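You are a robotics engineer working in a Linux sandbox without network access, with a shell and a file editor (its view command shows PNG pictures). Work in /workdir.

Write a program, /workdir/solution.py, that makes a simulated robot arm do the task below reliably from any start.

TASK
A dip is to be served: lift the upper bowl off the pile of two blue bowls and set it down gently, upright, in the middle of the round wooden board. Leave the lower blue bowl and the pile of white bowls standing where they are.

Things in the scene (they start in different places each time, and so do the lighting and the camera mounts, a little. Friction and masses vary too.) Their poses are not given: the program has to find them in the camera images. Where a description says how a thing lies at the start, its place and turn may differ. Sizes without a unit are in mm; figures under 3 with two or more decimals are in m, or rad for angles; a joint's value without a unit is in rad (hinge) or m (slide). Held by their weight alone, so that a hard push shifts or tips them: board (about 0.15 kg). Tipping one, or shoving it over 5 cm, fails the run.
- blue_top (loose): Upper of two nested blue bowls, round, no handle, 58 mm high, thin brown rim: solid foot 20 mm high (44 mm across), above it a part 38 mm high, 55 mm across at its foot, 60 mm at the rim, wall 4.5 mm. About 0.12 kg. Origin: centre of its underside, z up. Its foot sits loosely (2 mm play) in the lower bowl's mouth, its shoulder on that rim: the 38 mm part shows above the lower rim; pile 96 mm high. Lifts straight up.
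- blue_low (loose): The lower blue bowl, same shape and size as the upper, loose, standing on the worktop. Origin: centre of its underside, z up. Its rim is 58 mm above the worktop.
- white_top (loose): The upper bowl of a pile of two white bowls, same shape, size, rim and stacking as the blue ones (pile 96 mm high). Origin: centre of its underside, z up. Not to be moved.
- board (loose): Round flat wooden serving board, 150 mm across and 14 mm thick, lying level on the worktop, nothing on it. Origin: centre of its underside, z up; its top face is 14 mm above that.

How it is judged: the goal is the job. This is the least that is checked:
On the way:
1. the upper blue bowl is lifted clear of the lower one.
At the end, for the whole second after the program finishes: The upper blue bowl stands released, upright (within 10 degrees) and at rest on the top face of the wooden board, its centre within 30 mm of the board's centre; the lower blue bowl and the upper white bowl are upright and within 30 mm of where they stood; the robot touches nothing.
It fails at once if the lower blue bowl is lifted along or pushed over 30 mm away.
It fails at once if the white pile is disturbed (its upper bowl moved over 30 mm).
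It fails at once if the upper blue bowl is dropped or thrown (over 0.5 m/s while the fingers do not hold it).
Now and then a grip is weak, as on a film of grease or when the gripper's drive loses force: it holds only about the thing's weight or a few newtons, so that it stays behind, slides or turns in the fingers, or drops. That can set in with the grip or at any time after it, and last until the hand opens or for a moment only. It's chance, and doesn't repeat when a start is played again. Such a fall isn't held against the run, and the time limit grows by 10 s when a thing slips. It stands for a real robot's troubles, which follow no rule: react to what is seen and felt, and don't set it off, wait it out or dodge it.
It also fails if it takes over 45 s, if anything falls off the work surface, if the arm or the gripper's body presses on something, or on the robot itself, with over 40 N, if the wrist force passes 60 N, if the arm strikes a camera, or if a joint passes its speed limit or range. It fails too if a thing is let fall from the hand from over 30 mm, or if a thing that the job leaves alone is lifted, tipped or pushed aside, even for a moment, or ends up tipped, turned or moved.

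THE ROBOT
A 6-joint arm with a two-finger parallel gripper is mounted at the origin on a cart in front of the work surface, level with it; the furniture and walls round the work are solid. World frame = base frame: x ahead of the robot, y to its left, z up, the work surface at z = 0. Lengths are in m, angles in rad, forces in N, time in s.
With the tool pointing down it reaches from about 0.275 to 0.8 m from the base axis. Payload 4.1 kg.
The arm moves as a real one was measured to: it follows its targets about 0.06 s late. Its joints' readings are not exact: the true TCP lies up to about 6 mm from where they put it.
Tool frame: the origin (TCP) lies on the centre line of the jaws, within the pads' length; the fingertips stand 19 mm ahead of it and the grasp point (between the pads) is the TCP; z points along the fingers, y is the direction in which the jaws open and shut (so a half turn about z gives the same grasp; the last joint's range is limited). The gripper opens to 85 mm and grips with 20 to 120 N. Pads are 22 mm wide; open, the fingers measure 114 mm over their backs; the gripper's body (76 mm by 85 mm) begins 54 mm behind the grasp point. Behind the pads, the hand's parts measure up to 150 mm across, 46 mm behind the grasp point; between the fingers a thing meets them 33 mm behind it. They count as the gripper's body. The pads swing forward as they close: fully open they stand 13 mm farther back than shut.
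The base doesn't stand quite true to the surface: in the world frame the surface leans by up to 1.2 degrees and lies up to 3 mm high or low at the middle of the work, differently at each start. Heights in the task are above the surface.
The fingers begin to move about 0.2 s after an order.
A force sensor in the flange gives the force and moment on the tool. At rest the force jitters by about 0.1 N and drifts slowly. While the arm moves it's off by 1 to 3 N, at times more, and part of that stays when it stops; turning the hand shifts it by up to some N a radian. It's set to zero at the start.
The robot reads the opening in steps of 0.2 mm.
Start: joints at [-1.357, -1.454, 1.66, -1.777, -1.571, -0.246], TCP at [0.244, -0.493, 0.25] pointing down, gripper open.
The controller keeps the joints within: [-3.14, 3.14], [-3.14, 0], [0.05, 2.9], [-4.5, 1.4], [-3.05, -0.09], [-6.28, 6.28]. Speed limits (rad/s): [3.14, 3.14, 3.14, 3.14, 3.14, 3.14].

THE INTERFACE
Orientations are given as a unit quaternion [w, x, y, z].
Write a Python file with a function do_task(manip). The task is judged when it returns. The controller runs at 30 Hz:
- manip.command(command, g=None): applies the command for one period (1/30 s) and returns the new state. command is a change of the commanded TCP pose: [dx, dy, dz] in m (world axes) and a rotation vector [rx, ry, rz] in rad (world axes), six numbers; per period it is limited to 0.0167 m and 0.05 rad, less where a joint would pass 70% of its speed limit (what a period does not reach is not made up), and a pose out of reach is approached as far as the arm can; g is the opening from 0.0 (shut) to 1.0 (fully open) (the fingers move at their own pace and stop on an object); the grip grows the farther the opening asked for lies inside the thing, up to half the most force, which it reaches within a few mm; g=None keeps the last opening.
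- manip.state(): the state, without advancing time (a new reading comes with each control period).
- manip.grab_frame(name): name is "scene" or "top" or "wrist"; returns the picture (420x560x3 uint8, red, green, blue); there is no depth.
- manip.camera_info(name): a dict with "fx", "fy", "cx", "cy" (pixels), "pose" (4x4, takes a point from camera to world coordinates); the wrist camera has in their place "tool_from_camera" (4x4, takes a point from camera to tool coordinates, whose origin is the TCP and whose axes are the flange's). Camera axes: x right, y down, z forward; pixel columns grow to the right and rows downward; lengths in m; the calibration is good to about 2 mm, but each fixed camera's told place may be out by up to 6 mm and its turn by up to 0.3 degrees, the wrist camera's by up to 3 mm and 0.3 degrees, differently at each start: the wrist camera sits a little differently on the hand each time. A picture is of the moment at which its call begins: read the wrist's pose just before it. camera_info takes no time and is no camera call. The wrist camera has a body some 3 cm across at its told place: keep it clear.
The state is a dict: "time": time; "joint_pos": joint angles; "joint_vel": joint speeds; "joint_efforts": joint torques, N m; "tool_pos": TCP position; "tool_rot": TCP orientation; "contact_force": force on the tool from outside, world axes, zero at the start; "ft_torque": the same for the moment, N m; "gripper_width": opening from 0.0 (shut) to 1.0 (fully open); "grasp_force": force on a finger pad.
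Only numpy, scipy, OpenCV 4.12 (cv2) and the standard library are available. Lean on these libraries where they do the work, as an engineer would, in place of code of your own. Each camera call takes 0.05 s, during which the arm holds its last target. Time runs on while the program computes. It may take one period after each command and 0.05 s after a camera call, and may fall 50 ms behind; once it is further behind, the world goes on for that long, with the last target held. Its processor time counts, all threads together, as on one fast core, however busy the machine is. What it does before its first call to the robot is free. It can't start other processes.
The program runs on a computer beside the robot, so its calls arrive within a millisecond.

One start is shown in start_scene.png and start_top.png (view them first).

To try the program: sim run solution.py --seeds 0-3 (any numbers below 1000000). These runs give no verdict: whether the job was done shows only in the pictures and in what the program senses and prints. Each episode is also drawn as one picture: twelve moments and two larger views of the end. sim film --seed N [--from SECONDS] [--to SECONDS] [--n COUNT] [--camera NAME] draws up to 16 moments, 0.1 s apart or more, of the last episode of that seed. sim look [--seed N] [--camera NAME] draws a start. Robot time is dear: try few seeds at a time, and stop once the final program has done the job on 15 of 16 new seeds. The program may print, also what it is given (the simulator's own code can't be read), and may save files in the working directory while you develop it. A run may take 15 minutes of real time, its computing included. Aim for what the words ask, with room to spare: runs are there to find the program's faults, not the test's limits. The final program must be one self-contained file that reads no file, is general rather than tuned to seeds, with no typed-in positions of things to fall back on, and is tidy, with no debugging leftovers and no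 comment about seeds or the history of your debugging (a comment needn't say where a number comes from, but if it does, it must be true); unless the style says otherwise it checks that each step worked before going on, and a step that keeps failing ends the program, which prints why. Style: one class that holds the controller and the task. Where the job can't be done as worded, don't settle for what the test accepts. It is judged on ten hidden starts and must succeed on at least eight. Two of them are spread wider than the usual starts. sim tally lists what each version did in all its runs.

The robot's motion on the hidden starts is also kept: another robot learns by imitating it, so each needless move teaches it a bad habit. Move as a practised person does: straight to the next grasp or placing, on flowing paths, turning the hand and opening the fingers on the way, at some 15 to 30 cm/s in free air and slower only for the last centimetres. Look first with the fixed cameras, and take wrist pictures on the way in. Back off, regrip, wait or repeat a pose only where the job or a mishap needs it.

View /workdir/start_scene.png

View /workdir/start_top.png

```bash
cd /workdir; ls -la; sim --help; sim run --help; sim look --help; sim film --help; python3 -c "import cv2,scipy;print(cv2.__version__,scipy.__version__)"; nproc
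```

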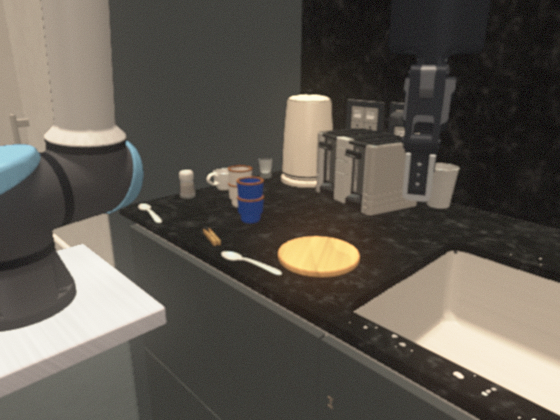

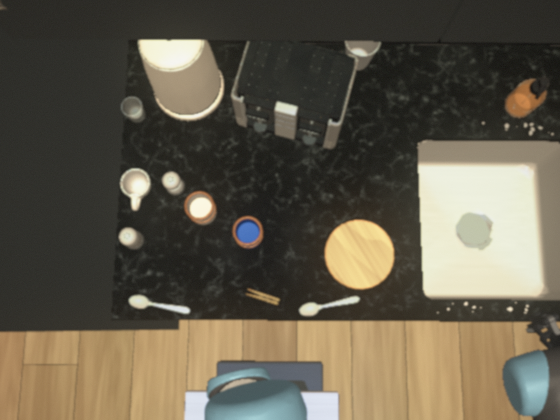

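```text
total 688
drwxr-xr-x  3 agent agent   4096 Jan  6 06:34 .
drwxr-xr-x 23 root  root    4096 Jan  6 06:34 ..
drwxr-xr-x  2 agent agent   4096 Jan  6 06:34 pics
-rw-r--r--  1 agent agent 387369 Jan  1  1970 start_scene.png
-rw-r--r--  1 agent agent 301852 Jan  1  1970 start_top.png
usage: sim [-h] {run,look,film,tally} ...

positional arguments:
  {run,look,film,tally}

options:
  -h, --help            show this help message and exit
usage: sim run [-h] [--seeds SEEDS] [--film] program

positional arguments:
  program

options:
  -h, --help     show this help message and exit
  --seeds SEEDS
  --film
usage: sim look [-h] [--seed SEED] [--camera CAMERA]

options:
  -h, --help       show this help message and exit
  --seed SEED
  --camera CAMERA
usage: sim film [-h] [--seed SEED] [--from START] [--to STOP] [--n N]
                [--camera CAMERA]

options:
  -h, --help       show this help message and exit
  --seed SEED
  --from START
  --to STOP
  --n N
  --camera CAMERA
4.12.0 1.16.1
4
```

```bash
cd /workdir; mkdir -p data; cat > cap.py <<'E'
import numpy as np, pickle, time, os
def do_task(manip):
    d={}
    for n in ("scene","top","wrist"):
        d[n]=manip.grab_frame(n); d[n+"_info"]=manip.camera_info(n)
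    d["state"]=manip.state()
    k=len(os.listdir("data"))
    pickle.dump(d,open("data/s%d_%d.pkl"%(k,int(d['top'].sum())),"wb"))
    np.set_printoptions(precision=4,suppress=True)
    if k<2: print({a:b for a,b in d.items() if a.endswith("info") or a=="state"})
E
time sim look --seed 1 --camera top; time sim run cap.py --seeds 0-1; ls data pics
```

```text
picture: /workdir/pics/look_1.png
seed 0: ran (1.45 s)
  peaks (forces smoothed over 0.04 s; joint_speed as a share of its limit): {'wrist_N': 0.03, 'joint_speed': 0.0}
  printed:
    {'scene_info': {'fx': 426.9290680573952, 'fy': 426.9290680573952, 'cx': 287.85172336230437, 'cy': 205.66028787116363, 'pose': array([[ 0.7085, -0.2269,  0.6682, -0.1043],
           [-0.7046, -0.1745,  0.6878, -0.7118],
           [-0.0395, -0.9581, -0.2836,  0.3222],
           [ 0.    ,  0.    ,  0.    ,  1.    ]])}, 'top_info': {'fx': 616.3674898470348, 'fy': 616.3674898470348, 'cx': 284.86768535570565, 'cy': 196.6761119319794, 'pose': array([[ 0.0026, -0.9808,  0.195 ,  0.2868],
           [-1.    , -0.0008,  0.009 , -0.0512],
           [-0.0086, -0.195 , -0.9808,  1.3476],
           [ 0.    ,  0.    ,  0.    ,  1.    ]])}, 'wrist_info': {'fx': 373.00161526316646, 'fy': 373.00161526316646, 'cx': 276.78404628068, 'cy': 206.26769557913673, 'tool_from_camera': array([[-0.0013, -0.9509, -0.3094,  0.0806],
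           [ 1.    , -0.0013, -0.0003, -0.0071],
           [-0.0001, -0.3094,  0.9509, -0.1241],
           [ 0.    ,  0.    ,  0.    ,  1.    ]])}, 'state': {'time': 0.15, 'joint_pos': array([-1.3571, -1.4535,  1.66  , -1.7773, -1.5708, -0.2461]), 'joint_vel': array([-0.0021, -0.0007, -0.0014,  0.0003, -0.0009, -0.0003]), 'joint_efforts': array([ -0.222 , -27.542 , -22.7397,  -2.5362,   0.0023,   0.0037]), 'tool_pos': array([ 0.2441, -0.4929,  0.2503]), 'tool_rot': array([ 0.    ,  0.8496, -0.5274, -0.    ]), 'contact_force': array([-0.0192,  0.0712, -0.0903]), 'ft_torque': array([-0.0028,  0.0109, -0.0122]), 'grasp_force': 0.0, 'gripper_width': 1.0001405152224825}}
seed 1: ran (1.45 s)
  peaks (forces smoothed over 0.04 s; joint_speed as a share of its limit): {'wrist_N': 0.01, 'joint_speed': 0.0}
  printed:
    {'scene_info': {'fx': 426.9290680573952, 'fy': 426.9290680573952, 'cx': 287.85172336230437, 'cy': 205.66028787116363, 'pose': array([[ 0.7088, -0.2258,  0.6683, -0.0827],
           [-0.7052, -0.2072,  0.678 , -0.6894],
           [-0.0147, -0.9519, -0.3061,  0.3401],
           [ 0.    ,  0.    ,  0.    ,  1.    ]])}, 'top_info': {'fx': 616.3674898470348, 'fy': 616.3674898470348, 'cx': 284.86768535570565, 'cy': 196.6761119319794, 'pose': array([[-0.019 , -0.9877,  0.1549,  0.3083],
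           [-0.9998,  0.018 , -0.0078, -0.0454],
           [ 0.0049, -0.155 , -0.9879,  1.344 ],
           [ 0.    ,  0.    ,  0.    ,  1.    ]])}, 'wrist_info': {'fx': 373.00161526316646, 'fy': 373.00161526316646, 'cx': 276.78404628068, 'cy': 206.26769557913673, 'tool_from_camera': array([[-0.0013, -0.9509, -0.3094,  0.0806],
           [ 1.    , -0.0013, -0.0003, -0.0071],
           [-0.0001, -0.3094,  0.9509, -0.1241],
           [ 0.    ,  0.    ,  0.    ,  1.    ]])}, 'state': {'time': 0.15, 'joint_pos': array([-1.3571, -1.4535,  1.66  , -1.7773, -1.5708, -0.2461]), 'joint_vel': array([-0.0009,  0.0001,  0.0003, -0.0024, -0.0012, -0.    ]), 'joint_efforts': array([  0.4365, -27.8697, -22.6812,  -2.5202,   0.0309,  -0.0037]), 'tool_pos': array([ 0.2441, -0.4929,  0.2503]), 'tool_rot': array([ 0.    ,  0.8496, -0.5274,  0.    ]), 'contact_force': array([ 0.0782, -0.0028,  0.0166]), 'ft_torque': array([-0.0023, -0.008 ,  0.0167]), 'grasp_force': 0.0, 'gripper_width': 1.0001405152224825}}
2 run
data:
s0_63231779.pkl
s1_67012252.pkl

pics:
look_1.png

real	0m8.234s
user	0m0.033s
sys	0m0.004s

real	0m8.182s
user	0m0.036s
sys	0m0.008s
```

```bash
cd /workdir; sim run cap.py --seeds 2-15 | grep -c ran; ls -tr data; cat > mont.py <<'E'
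import pickle,glob,cv2,numpy as np
fs=sorted(glob.glob('data/s*.pkl'),key=lambda f:int(f.split('/s')[1].split('_')[0]))
D=[pickle.load(open(f,'rb')) for f in fs]
for n in('top','scene'):
  for k in (0,1):
    im=[d[n][:,:,::-1] for d in D[8*k:8*k+8]]
    im+=[D[k]['wrist'][:,:,::-1]]
    cv2.imwrite(f'm_{n}{k}.png',np.vstack([np.hstack(im[3*i:3*i+3]) for i in range(3)]))
E
python3 mont.py; sim tally
```

```text
14
s0_63231779.pkl
s1_67012252.pkl
s2_63385134.pkl
s3_64880383.pkl
s4_62293823.pkl
s5_60278851.pkl
s6_63772803.pkl
s7_66063232.pkl
s8_61385056.pkl
s9_63274101.pkl
s10_64052961.pkl
s11_63208175.pkl
s12_62523068.pkl
s13_66773833.pkl
s14_64275716.pkl
s15_66037264.pkl
version 1, cap.py: 16 runs, on seeds 0-15; peak wrist force 0 N, highest fall 0 mm, largest shift of a thing to be left alone 0 mm
The program as it stands hasn't run.
```

View /workdir/m_top0.png

View /workdir/m_top1.png

View /workdir/m_scene0.png

View /workdir/m_scene1.png

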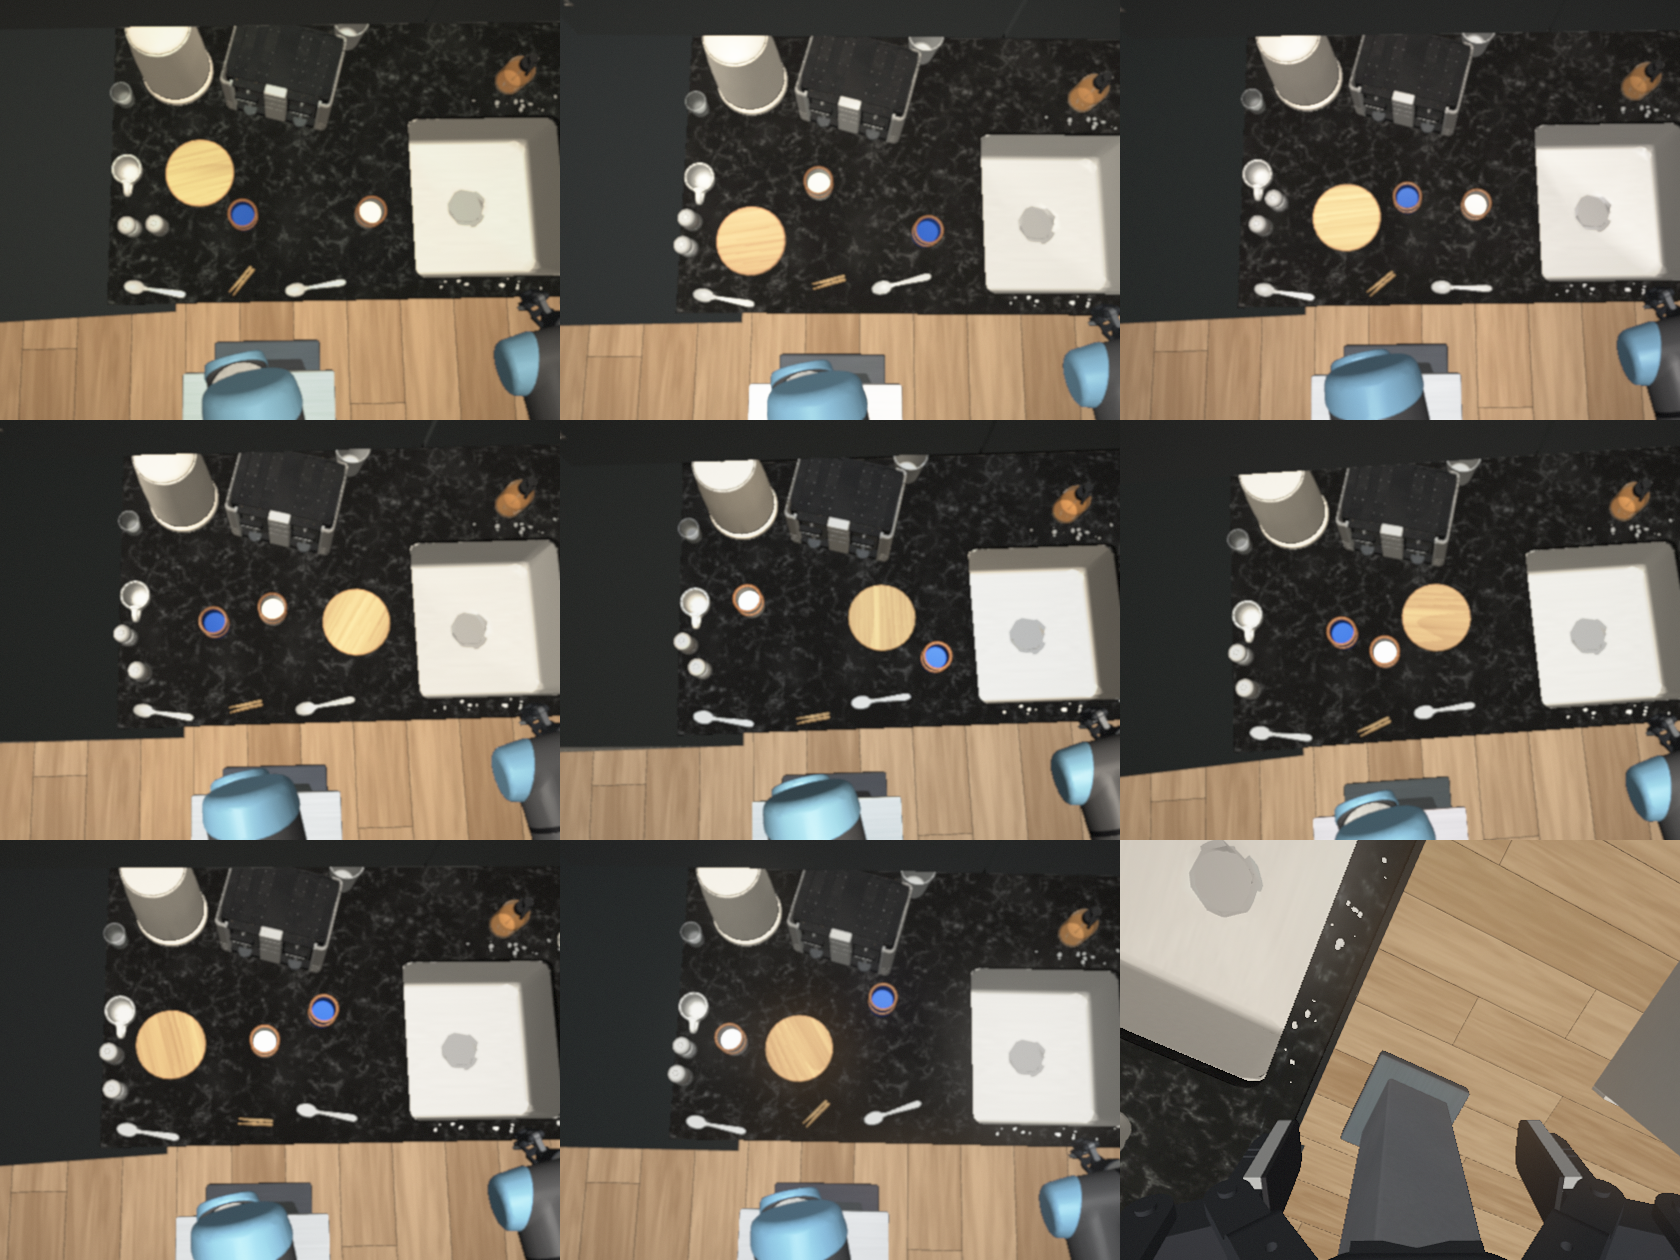

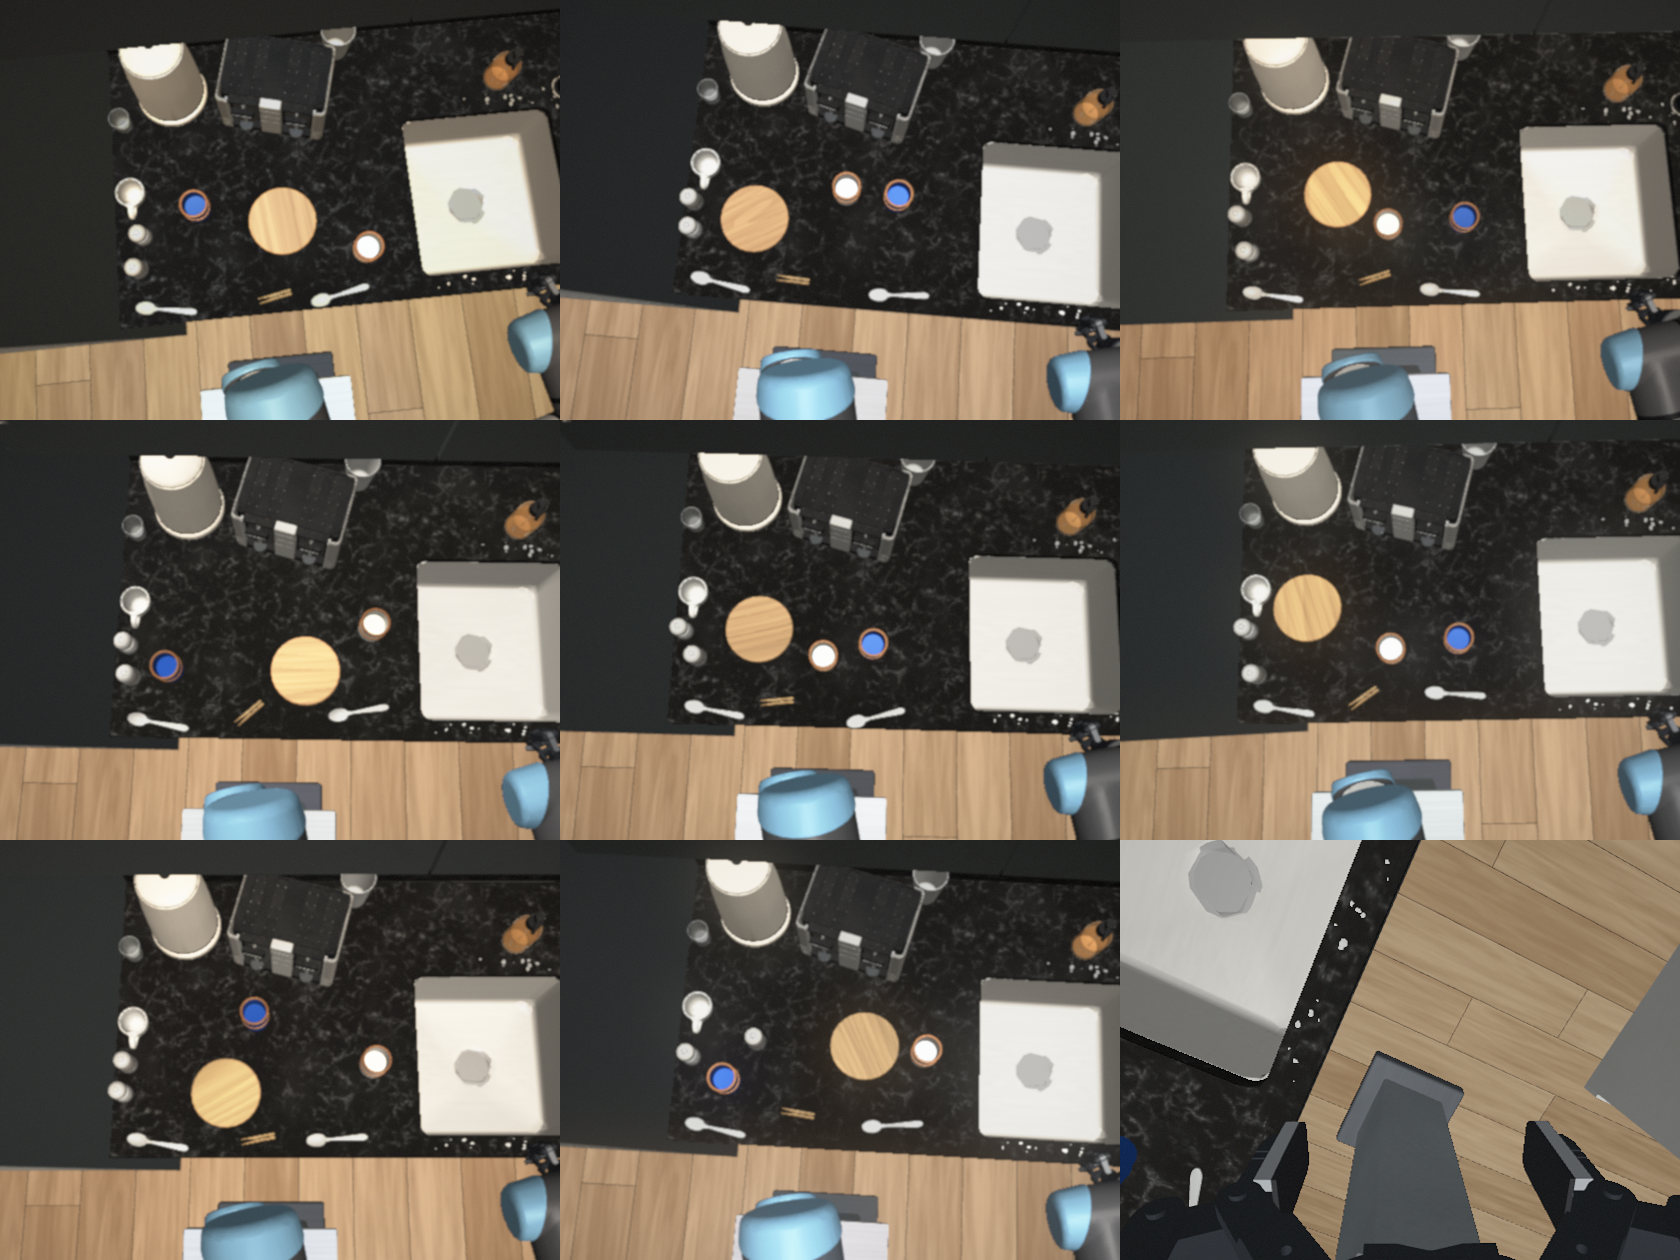

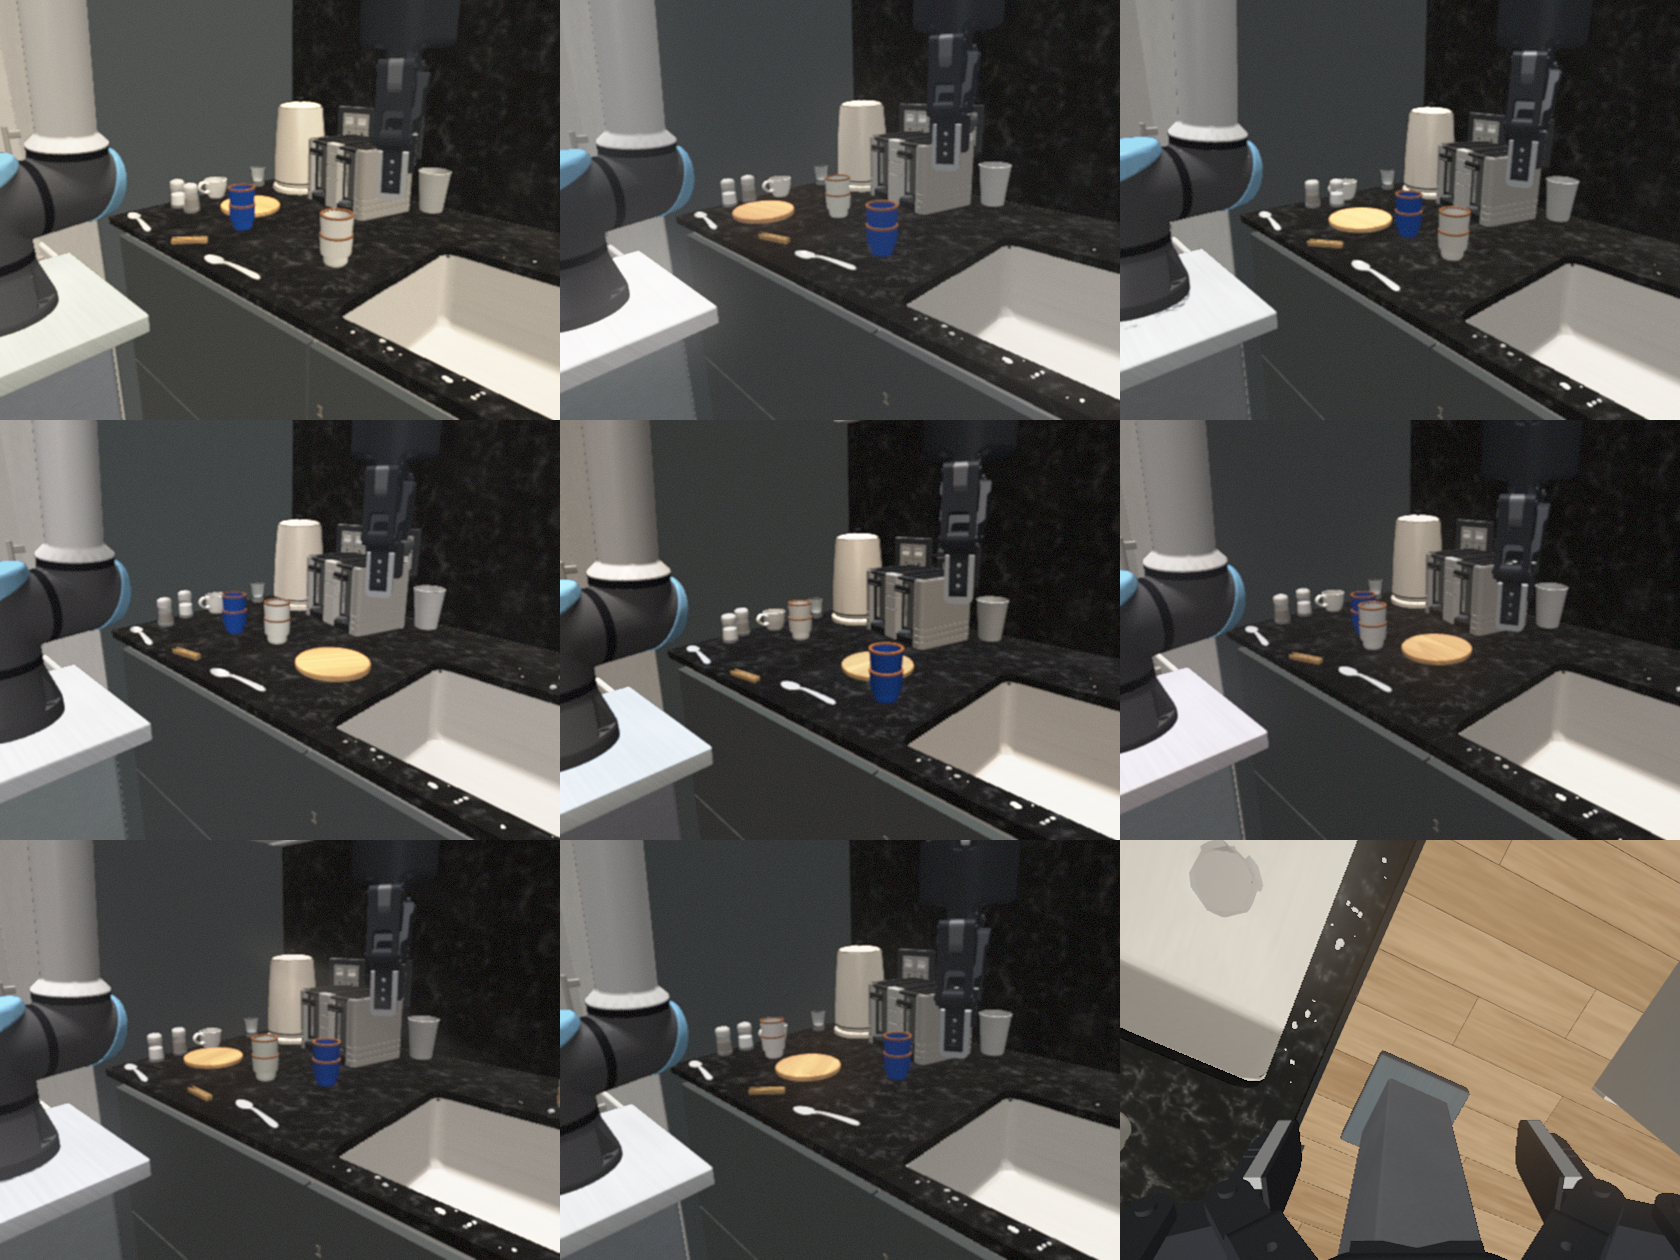

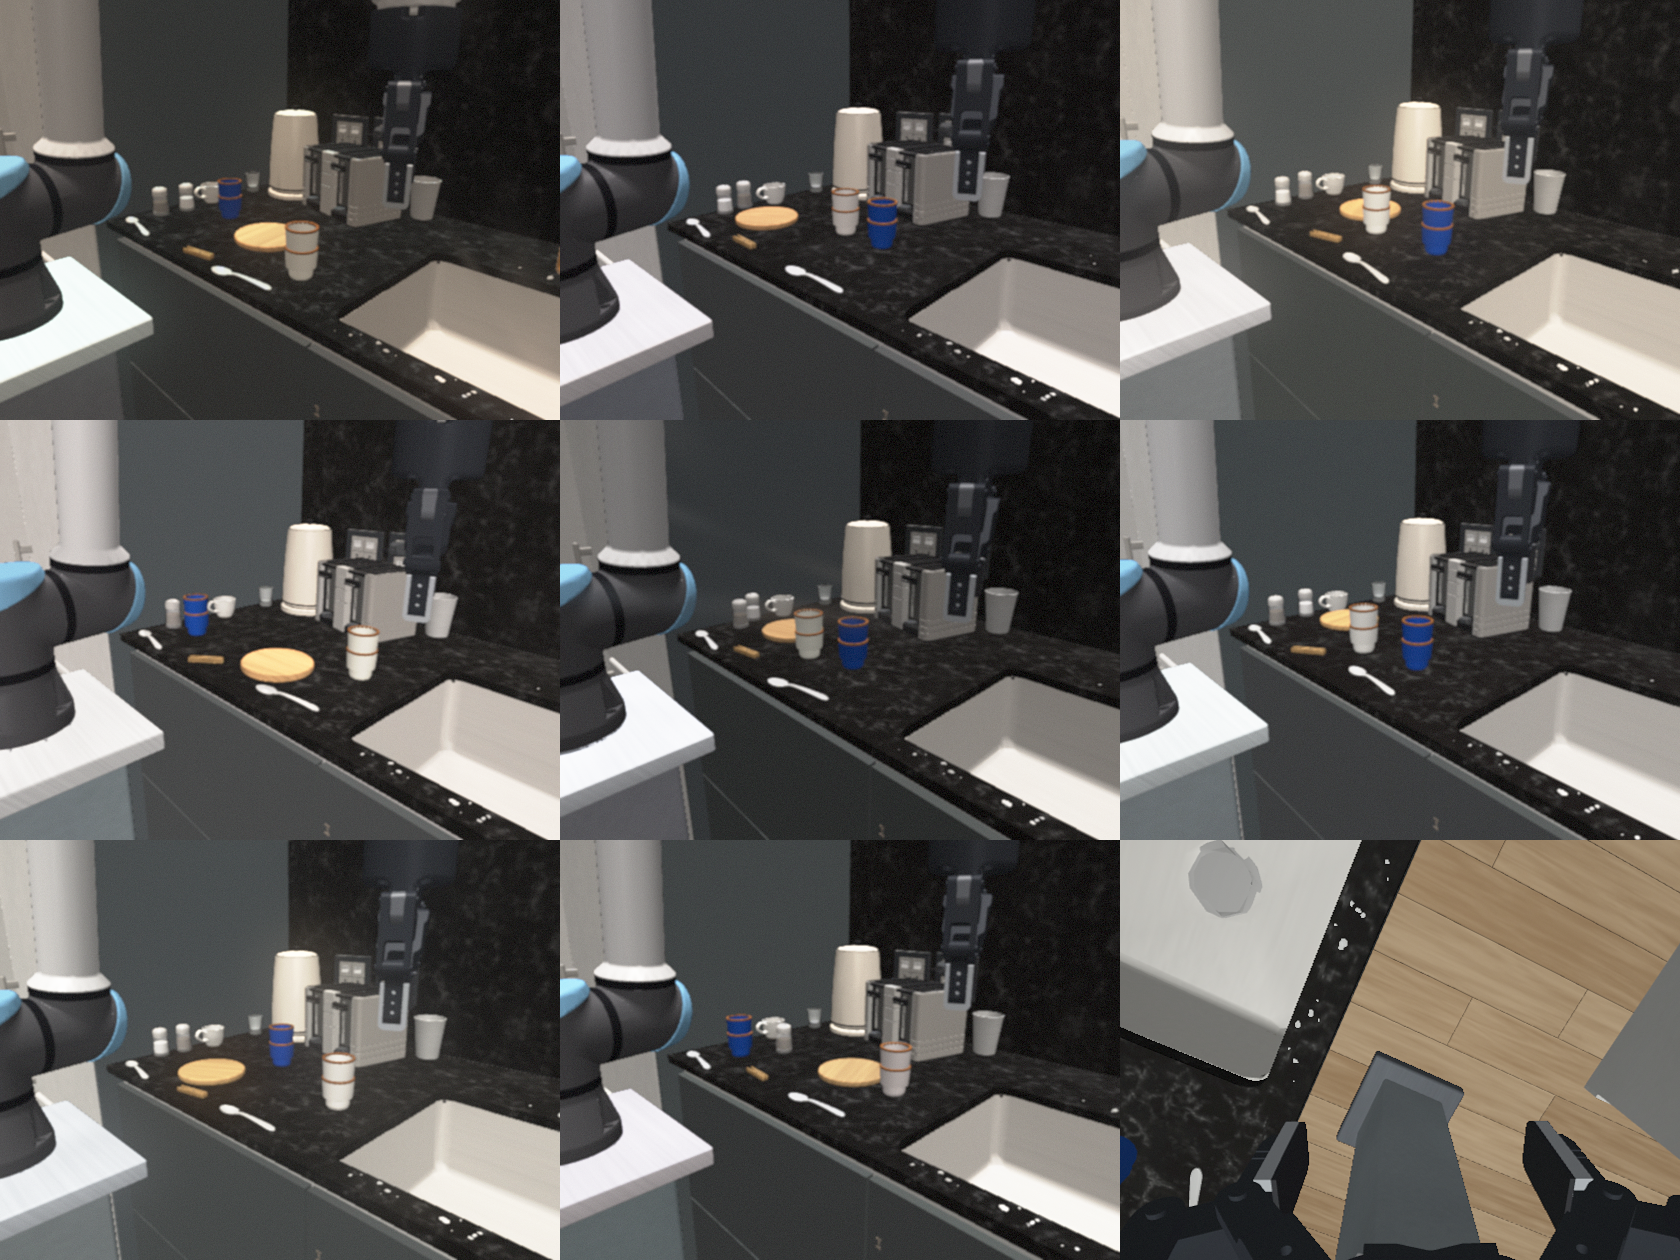

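```bash
cd /workdir; cat > ld.py <<'E'
import pickle,glob,cv2,numpy as np
np.set_printoptions(precision=4,suppress=True,linewidth=160)
fs=sorted(glob.glob('data/s*.pkl'),key=lambda f:int(f.split('/s')[1].split('_')[0]))
D=[pickle.load(open(f,'rb')) for f in fs]
def ray(i,u,v):
    T=np.array(i['pose']); return T[:3,3],T[:3,:3]@np.array([(u-i['cx'])/i['fx'],(v-i['cy'])/i['fy'],1])
def tri(d,a,b):
    o1,d1=ray(d['top_info'],*a);o2,d2=ray(d['scene_info'],*b)
    t=np.linalg.lstsq(np.c_[d1,-d2],o2-o1,rcond=None)[0]
    return o1+d1*t[0],o2+d2*t[1]
E
python3 -c "
from ld import *
d=D[7]
a=cv2.resize(d['top'][20:260,100:400,::-1],None,fx=3,fy=3,interpolation=cv2.INTER_CUBIC)
b=cv2.resize(d['scene'][60:300,130:430,::-1],None,fx=3,fy=3,interpolation=cv2.INTER_CUBIC)
c=np.hstack([cv2.resize(D[k]['wrist'][260:420,x:x+150,::-1],None,fx=3,fy=3,interpolation=cv2.INTER_CUBIC) for k in (0,5) for x in (80,360)])
cv2.imwrite('z.png',np.vstack([np.hstack([a,b]),c]))
print([d['wrist_info']['tool_from_camera'][:3,3] for d in D[:6]])
"
```

View /workdir/z.png

```text
[array([ 0.0806, -0.0071, -0.1241]), array([ 0.0806, -0.0071, -0.1241]), array([ 0.0806, -0.0071, -0.1241]), array([ 0.0806, -0.0071, -0.1241]), array([ 0.0806, -0.0071, -0.1241]), array([ 0.0806, -0.0071, -0.1241])]
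```

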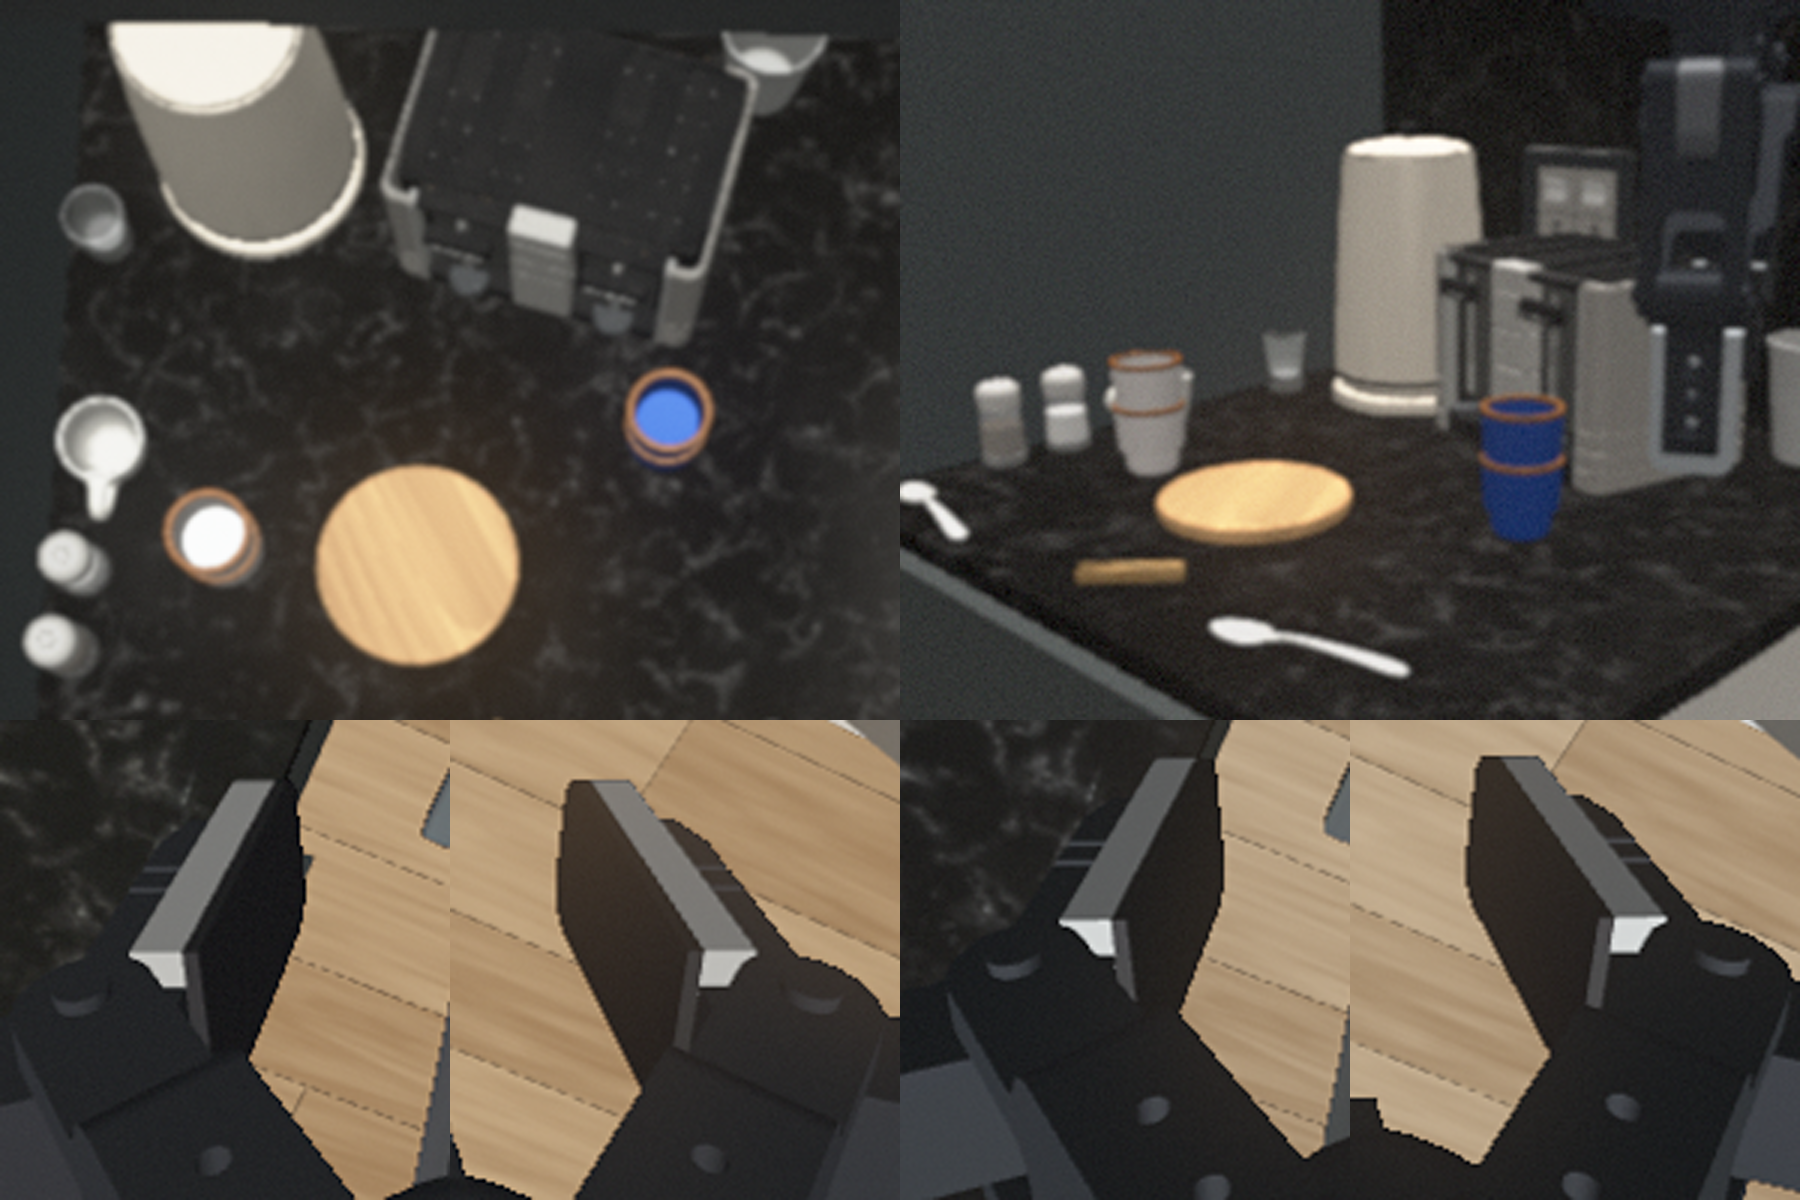

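```bash
cd /workdir; cat > t1.py <<'E'
from ld import *
d=D[7]
def T(a,b): print(tri(d,(100+a[0]/3,20+a[1]/3),(130+(b[0]-900)/3,60+b[1]/3)))
T((543,228),(1515,265)); T((683,268),(1590,288)); T((48,642),(998,383));T((668,410),(1523,408)); T((205,30),(1408,146))
P=[]
for d in D:
    im=d['wrist'].astype(np.float32); i=d['wrist_info']; M=i['tool_from_camera']
    g=im.min(2); r=[]
    for u in (137,452):
        x0,y0=u-22,322
        w=g[y0:y0+45,x0:x0+44]; pk=np.sort(w.ravel())[-30]
        m=(w>0.8*pk).astype(np.uint8)
        n,l,s,c=cv2.connectedComponentsWithStats(m); k=1+np.argmax(s[1:,4])
        uu,vv=c[k]+[x0,y0]; r.append(M[:3,:3]@[(uu-i['cx'])/i['fx'],(vv-i['cy'])/i['fy'],1]); print(n,s[k,4],pk,np.median(w),'%.1f %.1f'%(uu,vv),end=' | ')
    r=np.array(r); r/=r[:,2:]
    t=0.094/(r[1,1]-r[0,1]); p=M[:3,3]+t*r.mean(0); print(p*1000); P.append(p)
print(np.mean(P,0),np.std(P,0))
E
python3 t1.py
```

```text
(array([ 0.7047, -0.0478,  0.1782]), array([ 0.7031, -0.046 ,  0.1777]))
(array([ 0.6794, -0.1427,  0.176 ]), array([ 0.6757, -0.1379,  0.1745]))
(array([0.4267, 0.2931, 0.0829]), array([0.4282, 0.2923, 0.0828]))
(array([ 0.5993, -0.1379,  0.1014]), array([ 0.5991, -0.1376,  0.1013]))
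(array([0.8078, 0.1726, 0.2514]), array([0.8105, 0.1699, 0.252 ]))
2 133 193.0 34.0 134.2 341.8 | 2 142 186.0 43.0 450.1 341.6 | [  7.9028  -2.6224 -31.07  ]
2 122 178.0 27.0 144.4 344.1 | 2 143 175.0 26.0 461.2 343.5 | [  7.4865   0.5143 -31.4995]
2 134 193.0 29.0 140.4 339.6 | 2 141 193.0 27.0 459.3 339.5 | [  9.1844  -0.3868 -31.7495]
2 130 231.0 25.0 143.8 342.5 | 2 146 190.0 25.0 456.8 343.7 | [  6.8098  -0.1077 -30.3305]
2 118 224.0 26.0 145.2 328.3 | 2 135 223.0 24.0 457.8 329.5 | [ 10.7964   0.2728 -28.9106]
2 113 215.0 30.0 144.3 331.1 | 2 133 215.0 32.0 453.4 330.4 | [  9.4535  -0.4923 -27.9851]
2 121 215.0 25.0 137.9 339.2 | 2 150 213.0 24.5 454.9 338.8 | [  8.9049  -1.3792 -31.1407]
2 125 205.0 29.0 142.1 342.2 | 2 157 205.0 26.0 463.6 342.0 | [  9.0348   0.4269 -32.7179]
2 123 203.0 26.0 137.1 340.2 | 2 142 200.0 25.0 453.7 341.6 | [  8.2968  -1.6315 -31.2263]
3 127 212.0 32.0 144.7 339.3 | 2 150 210.0 38.0 462.2 339.7 | [  8.8693   0.7183 -31.3384]
2 119 180.0 30.0 137.7 340.1 | 2 132 180.0 30.0 447.4 339.4 | [  6.9949  -2.42   -28.9951]
2 113 195.0 30.0 146.3 342.1 | 2 141 192.0 36.0 457.0 342.5 | [  6.5027   0.3346 -29.5747]
2 125 199.0 24.0 138.3 338.2 | 2 146 196.0 23.0 459.8 338.5 | [ 10.0742  -0.6739 -32.3707]
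2 124 195.0 33.0 144.9 340.2 | 2 144 196.0 31.0 463.8 341.6 | [  8.805    0.96   -31.8747]
2 123 178.0 26.0 143.8 342.2 | 2 142 175.0 34.0 459.7 342.5 | [  7.7068   0.246  -31.108 ]
2 140 211.0 36.0 129.6 339.6 | 2 146 211.0 39.0 450.7 339.6 | [  9.6475  -3.2771 -32.3754]
[ 0.0085 -0.0006 -0.0309] [0.0012 0.0013 0.0013]
```

```bash
cd /workdir; mkdir -p w; cat > probe.py <<'E'
import numpy as np, cv2, pickle, os
from scipy.spatial.transform import Rotation as Rot
def back(i,u,v,z):
    T=np.array(i['pose']); d=T[:3,:3]@np.array([(u-i['cx'])/i['fx'],(v-i['cy'])/i['fy'],1]); return T[:3,3]+d*(z-T[2,3])/d[2]
def do_task(m):
    im=m.grab_frame('top'); i=m.camera_info('top'); hsv=cv2.cvtColor(im,cv2.COLOR_RGB2HSV)
    n,l,s,c=cv2.connectedComponentsWithStats(cv2.inRange(hsv,(105,130,60),(130,255,255))); k=1+np.argmax(s[1:,4])
    b=back(i,*c[k],0.07)
    st=m.state(); p=np.array(st['tool_pos']); log=[]; pics=[]
    def snap():
        s=m.state(); pics.append((s,m.grab_frame('wrist')))
    def go(q,T,at=()):
        nonlocal p
        p0=p.copy(); N=int(T*30)
        for k in range(1,N+1):
            t=p0+(q-p0)*(0.5-0.5*np.cos(np.pi*k/N)); s=m.command(np.r_[t-p,0,0,0]); p=t; log.append((p.copy(),s))
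            if k in at: snap()
    go(np.r_[b[:2],0.18],3.0,(65,78)); go(np.r_[b[:2],0.125],0.7,(8,)); go(p,0.4); snap()
    pickle.dump(dict(log=log,pics=pics,top=im,top_info=i,wi=m.camera_info('wrist'),b=b),open('w/p%d.pkl'%len(os.listdir('w')),'wb'))
E
sim run probe.py --seeds 1,4 ; python3 -c "
from ld import *
R=[]
for k in (0,1):
    d=pickle.load(open(f'w/p{k}.pkl','rb')); R.append(np.hstack([p[1][:,:,::-1] for p in d['pics']]))
    L=d['log']; print(L[-1][0]-L[-1][1]['tool_pos'])
    t=np.array([s['time'] for _,s in L]); P=np.array([s['tool_pos'] for _,s in L])
    print(np.linalg.norm(np.diff(P,axis=0),axis=1)[55:90]/np.diff(t)[55:90]); print(np.array([s['contact_force'] for _,s in L])[::8].T)
cv2.imwrite('z.png',np.vstack(R))
"
```

View /workdir/z.png

```text
seed 1: ran (5.65 s)
  peaks (forces smoothed over 0.04 s; joint_speed as a share of its limit): {'wrist_N': 3.28, 'joint_speed': 0.22}
seed 4: ran (5.65 s)
  peaks (forces smoothed over 0.04 s; joint_speed as a share of its limit): {'wrist_N': 3.62, 'joint_speed': 0.24}
seed 1 drawn, picture: /workdir/pics/film_18_1.png
seed 4 drawn, picture: /workdir/pics/film_18_4.png
2 run
[ 0.  0. -0.]
[0.2853 0.2813 0.276  0.273  0.2674 0.2615 0.2574 0.2513 0.2444 0.1448 0.1402 0.1946 0.2114 0.2105 0.2026 0.1962 0.1871 0.1782 0.1689 0.1604 0.1514 0.1417
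 0.0798 0.0723 0.0965 0.0998 0.0924 0.0837 0.0733 0.0625 0.0522 0.0416 0.0312 0.0205 0.0102]
[[-0.1496 -0.2491 -0.5836 -0.5252 -1.1466  0.6753 -0.497   1.115   0.9021 -0.2462  0.3323  0.454  -0.0486 -0.0725  0.3101  0.1313]
 [ 0.0278 -0.2842  0.033  -0.2089 -0.7547 -0.0788  0.0441  0.7997  0.2365  1.0682 -0.2383  0.3253 -0.4924 -0.1163  0.205   0.0287]
 [-0.0685  0.417  -0.2246 -0.0759 -1.2773 -0.1343  0.0095 -0.574  -0.7442  0.0959  0.2333 -0.0495  0.5261 -0.9888  0.1205  0.4172]]
[ 0. -0.  0.]
[0.3142 0.3103 0.3049 0.2996 0.2959 0.2884 0.2839 0.2773 0.2693 0.1601 0.1544 0.2143 0.2329 0.2325 0.2237 0.2166 0.206  0.1966 0.1869 0.1769 0.166  0.1567
 0.0883 0.0793 0.1064 0.1097 0.1022 0.0931 0.0809 0.0688 0.0578 0.0452 0.0347 0.0225 0.0118]
[[-0.0861 -0.4059 -0.0986  0.225   0.0067  1.5488 -0.1098 -0.2715 -0.0423 -0.5928  0.2127  0.1076  1.2047 -0.0189  0.2526  0.2784]
 [-0.1431 -0.5473 -0.8475  0.457   0.1591 -0.675  -0.2118  0.0965  0.8771  0.4312  0.1751  0.7219  0.7046  0.1673  0.2364  0.2397]
 [ 0.0461  0.0555  0.6158 -0.2035  0.9579 -0.1549 -0.0357  1.1215  0.3186  0.1364 -0.1706  0.2835  0.8323  0.0427 -0.1089  0.2658]]
```

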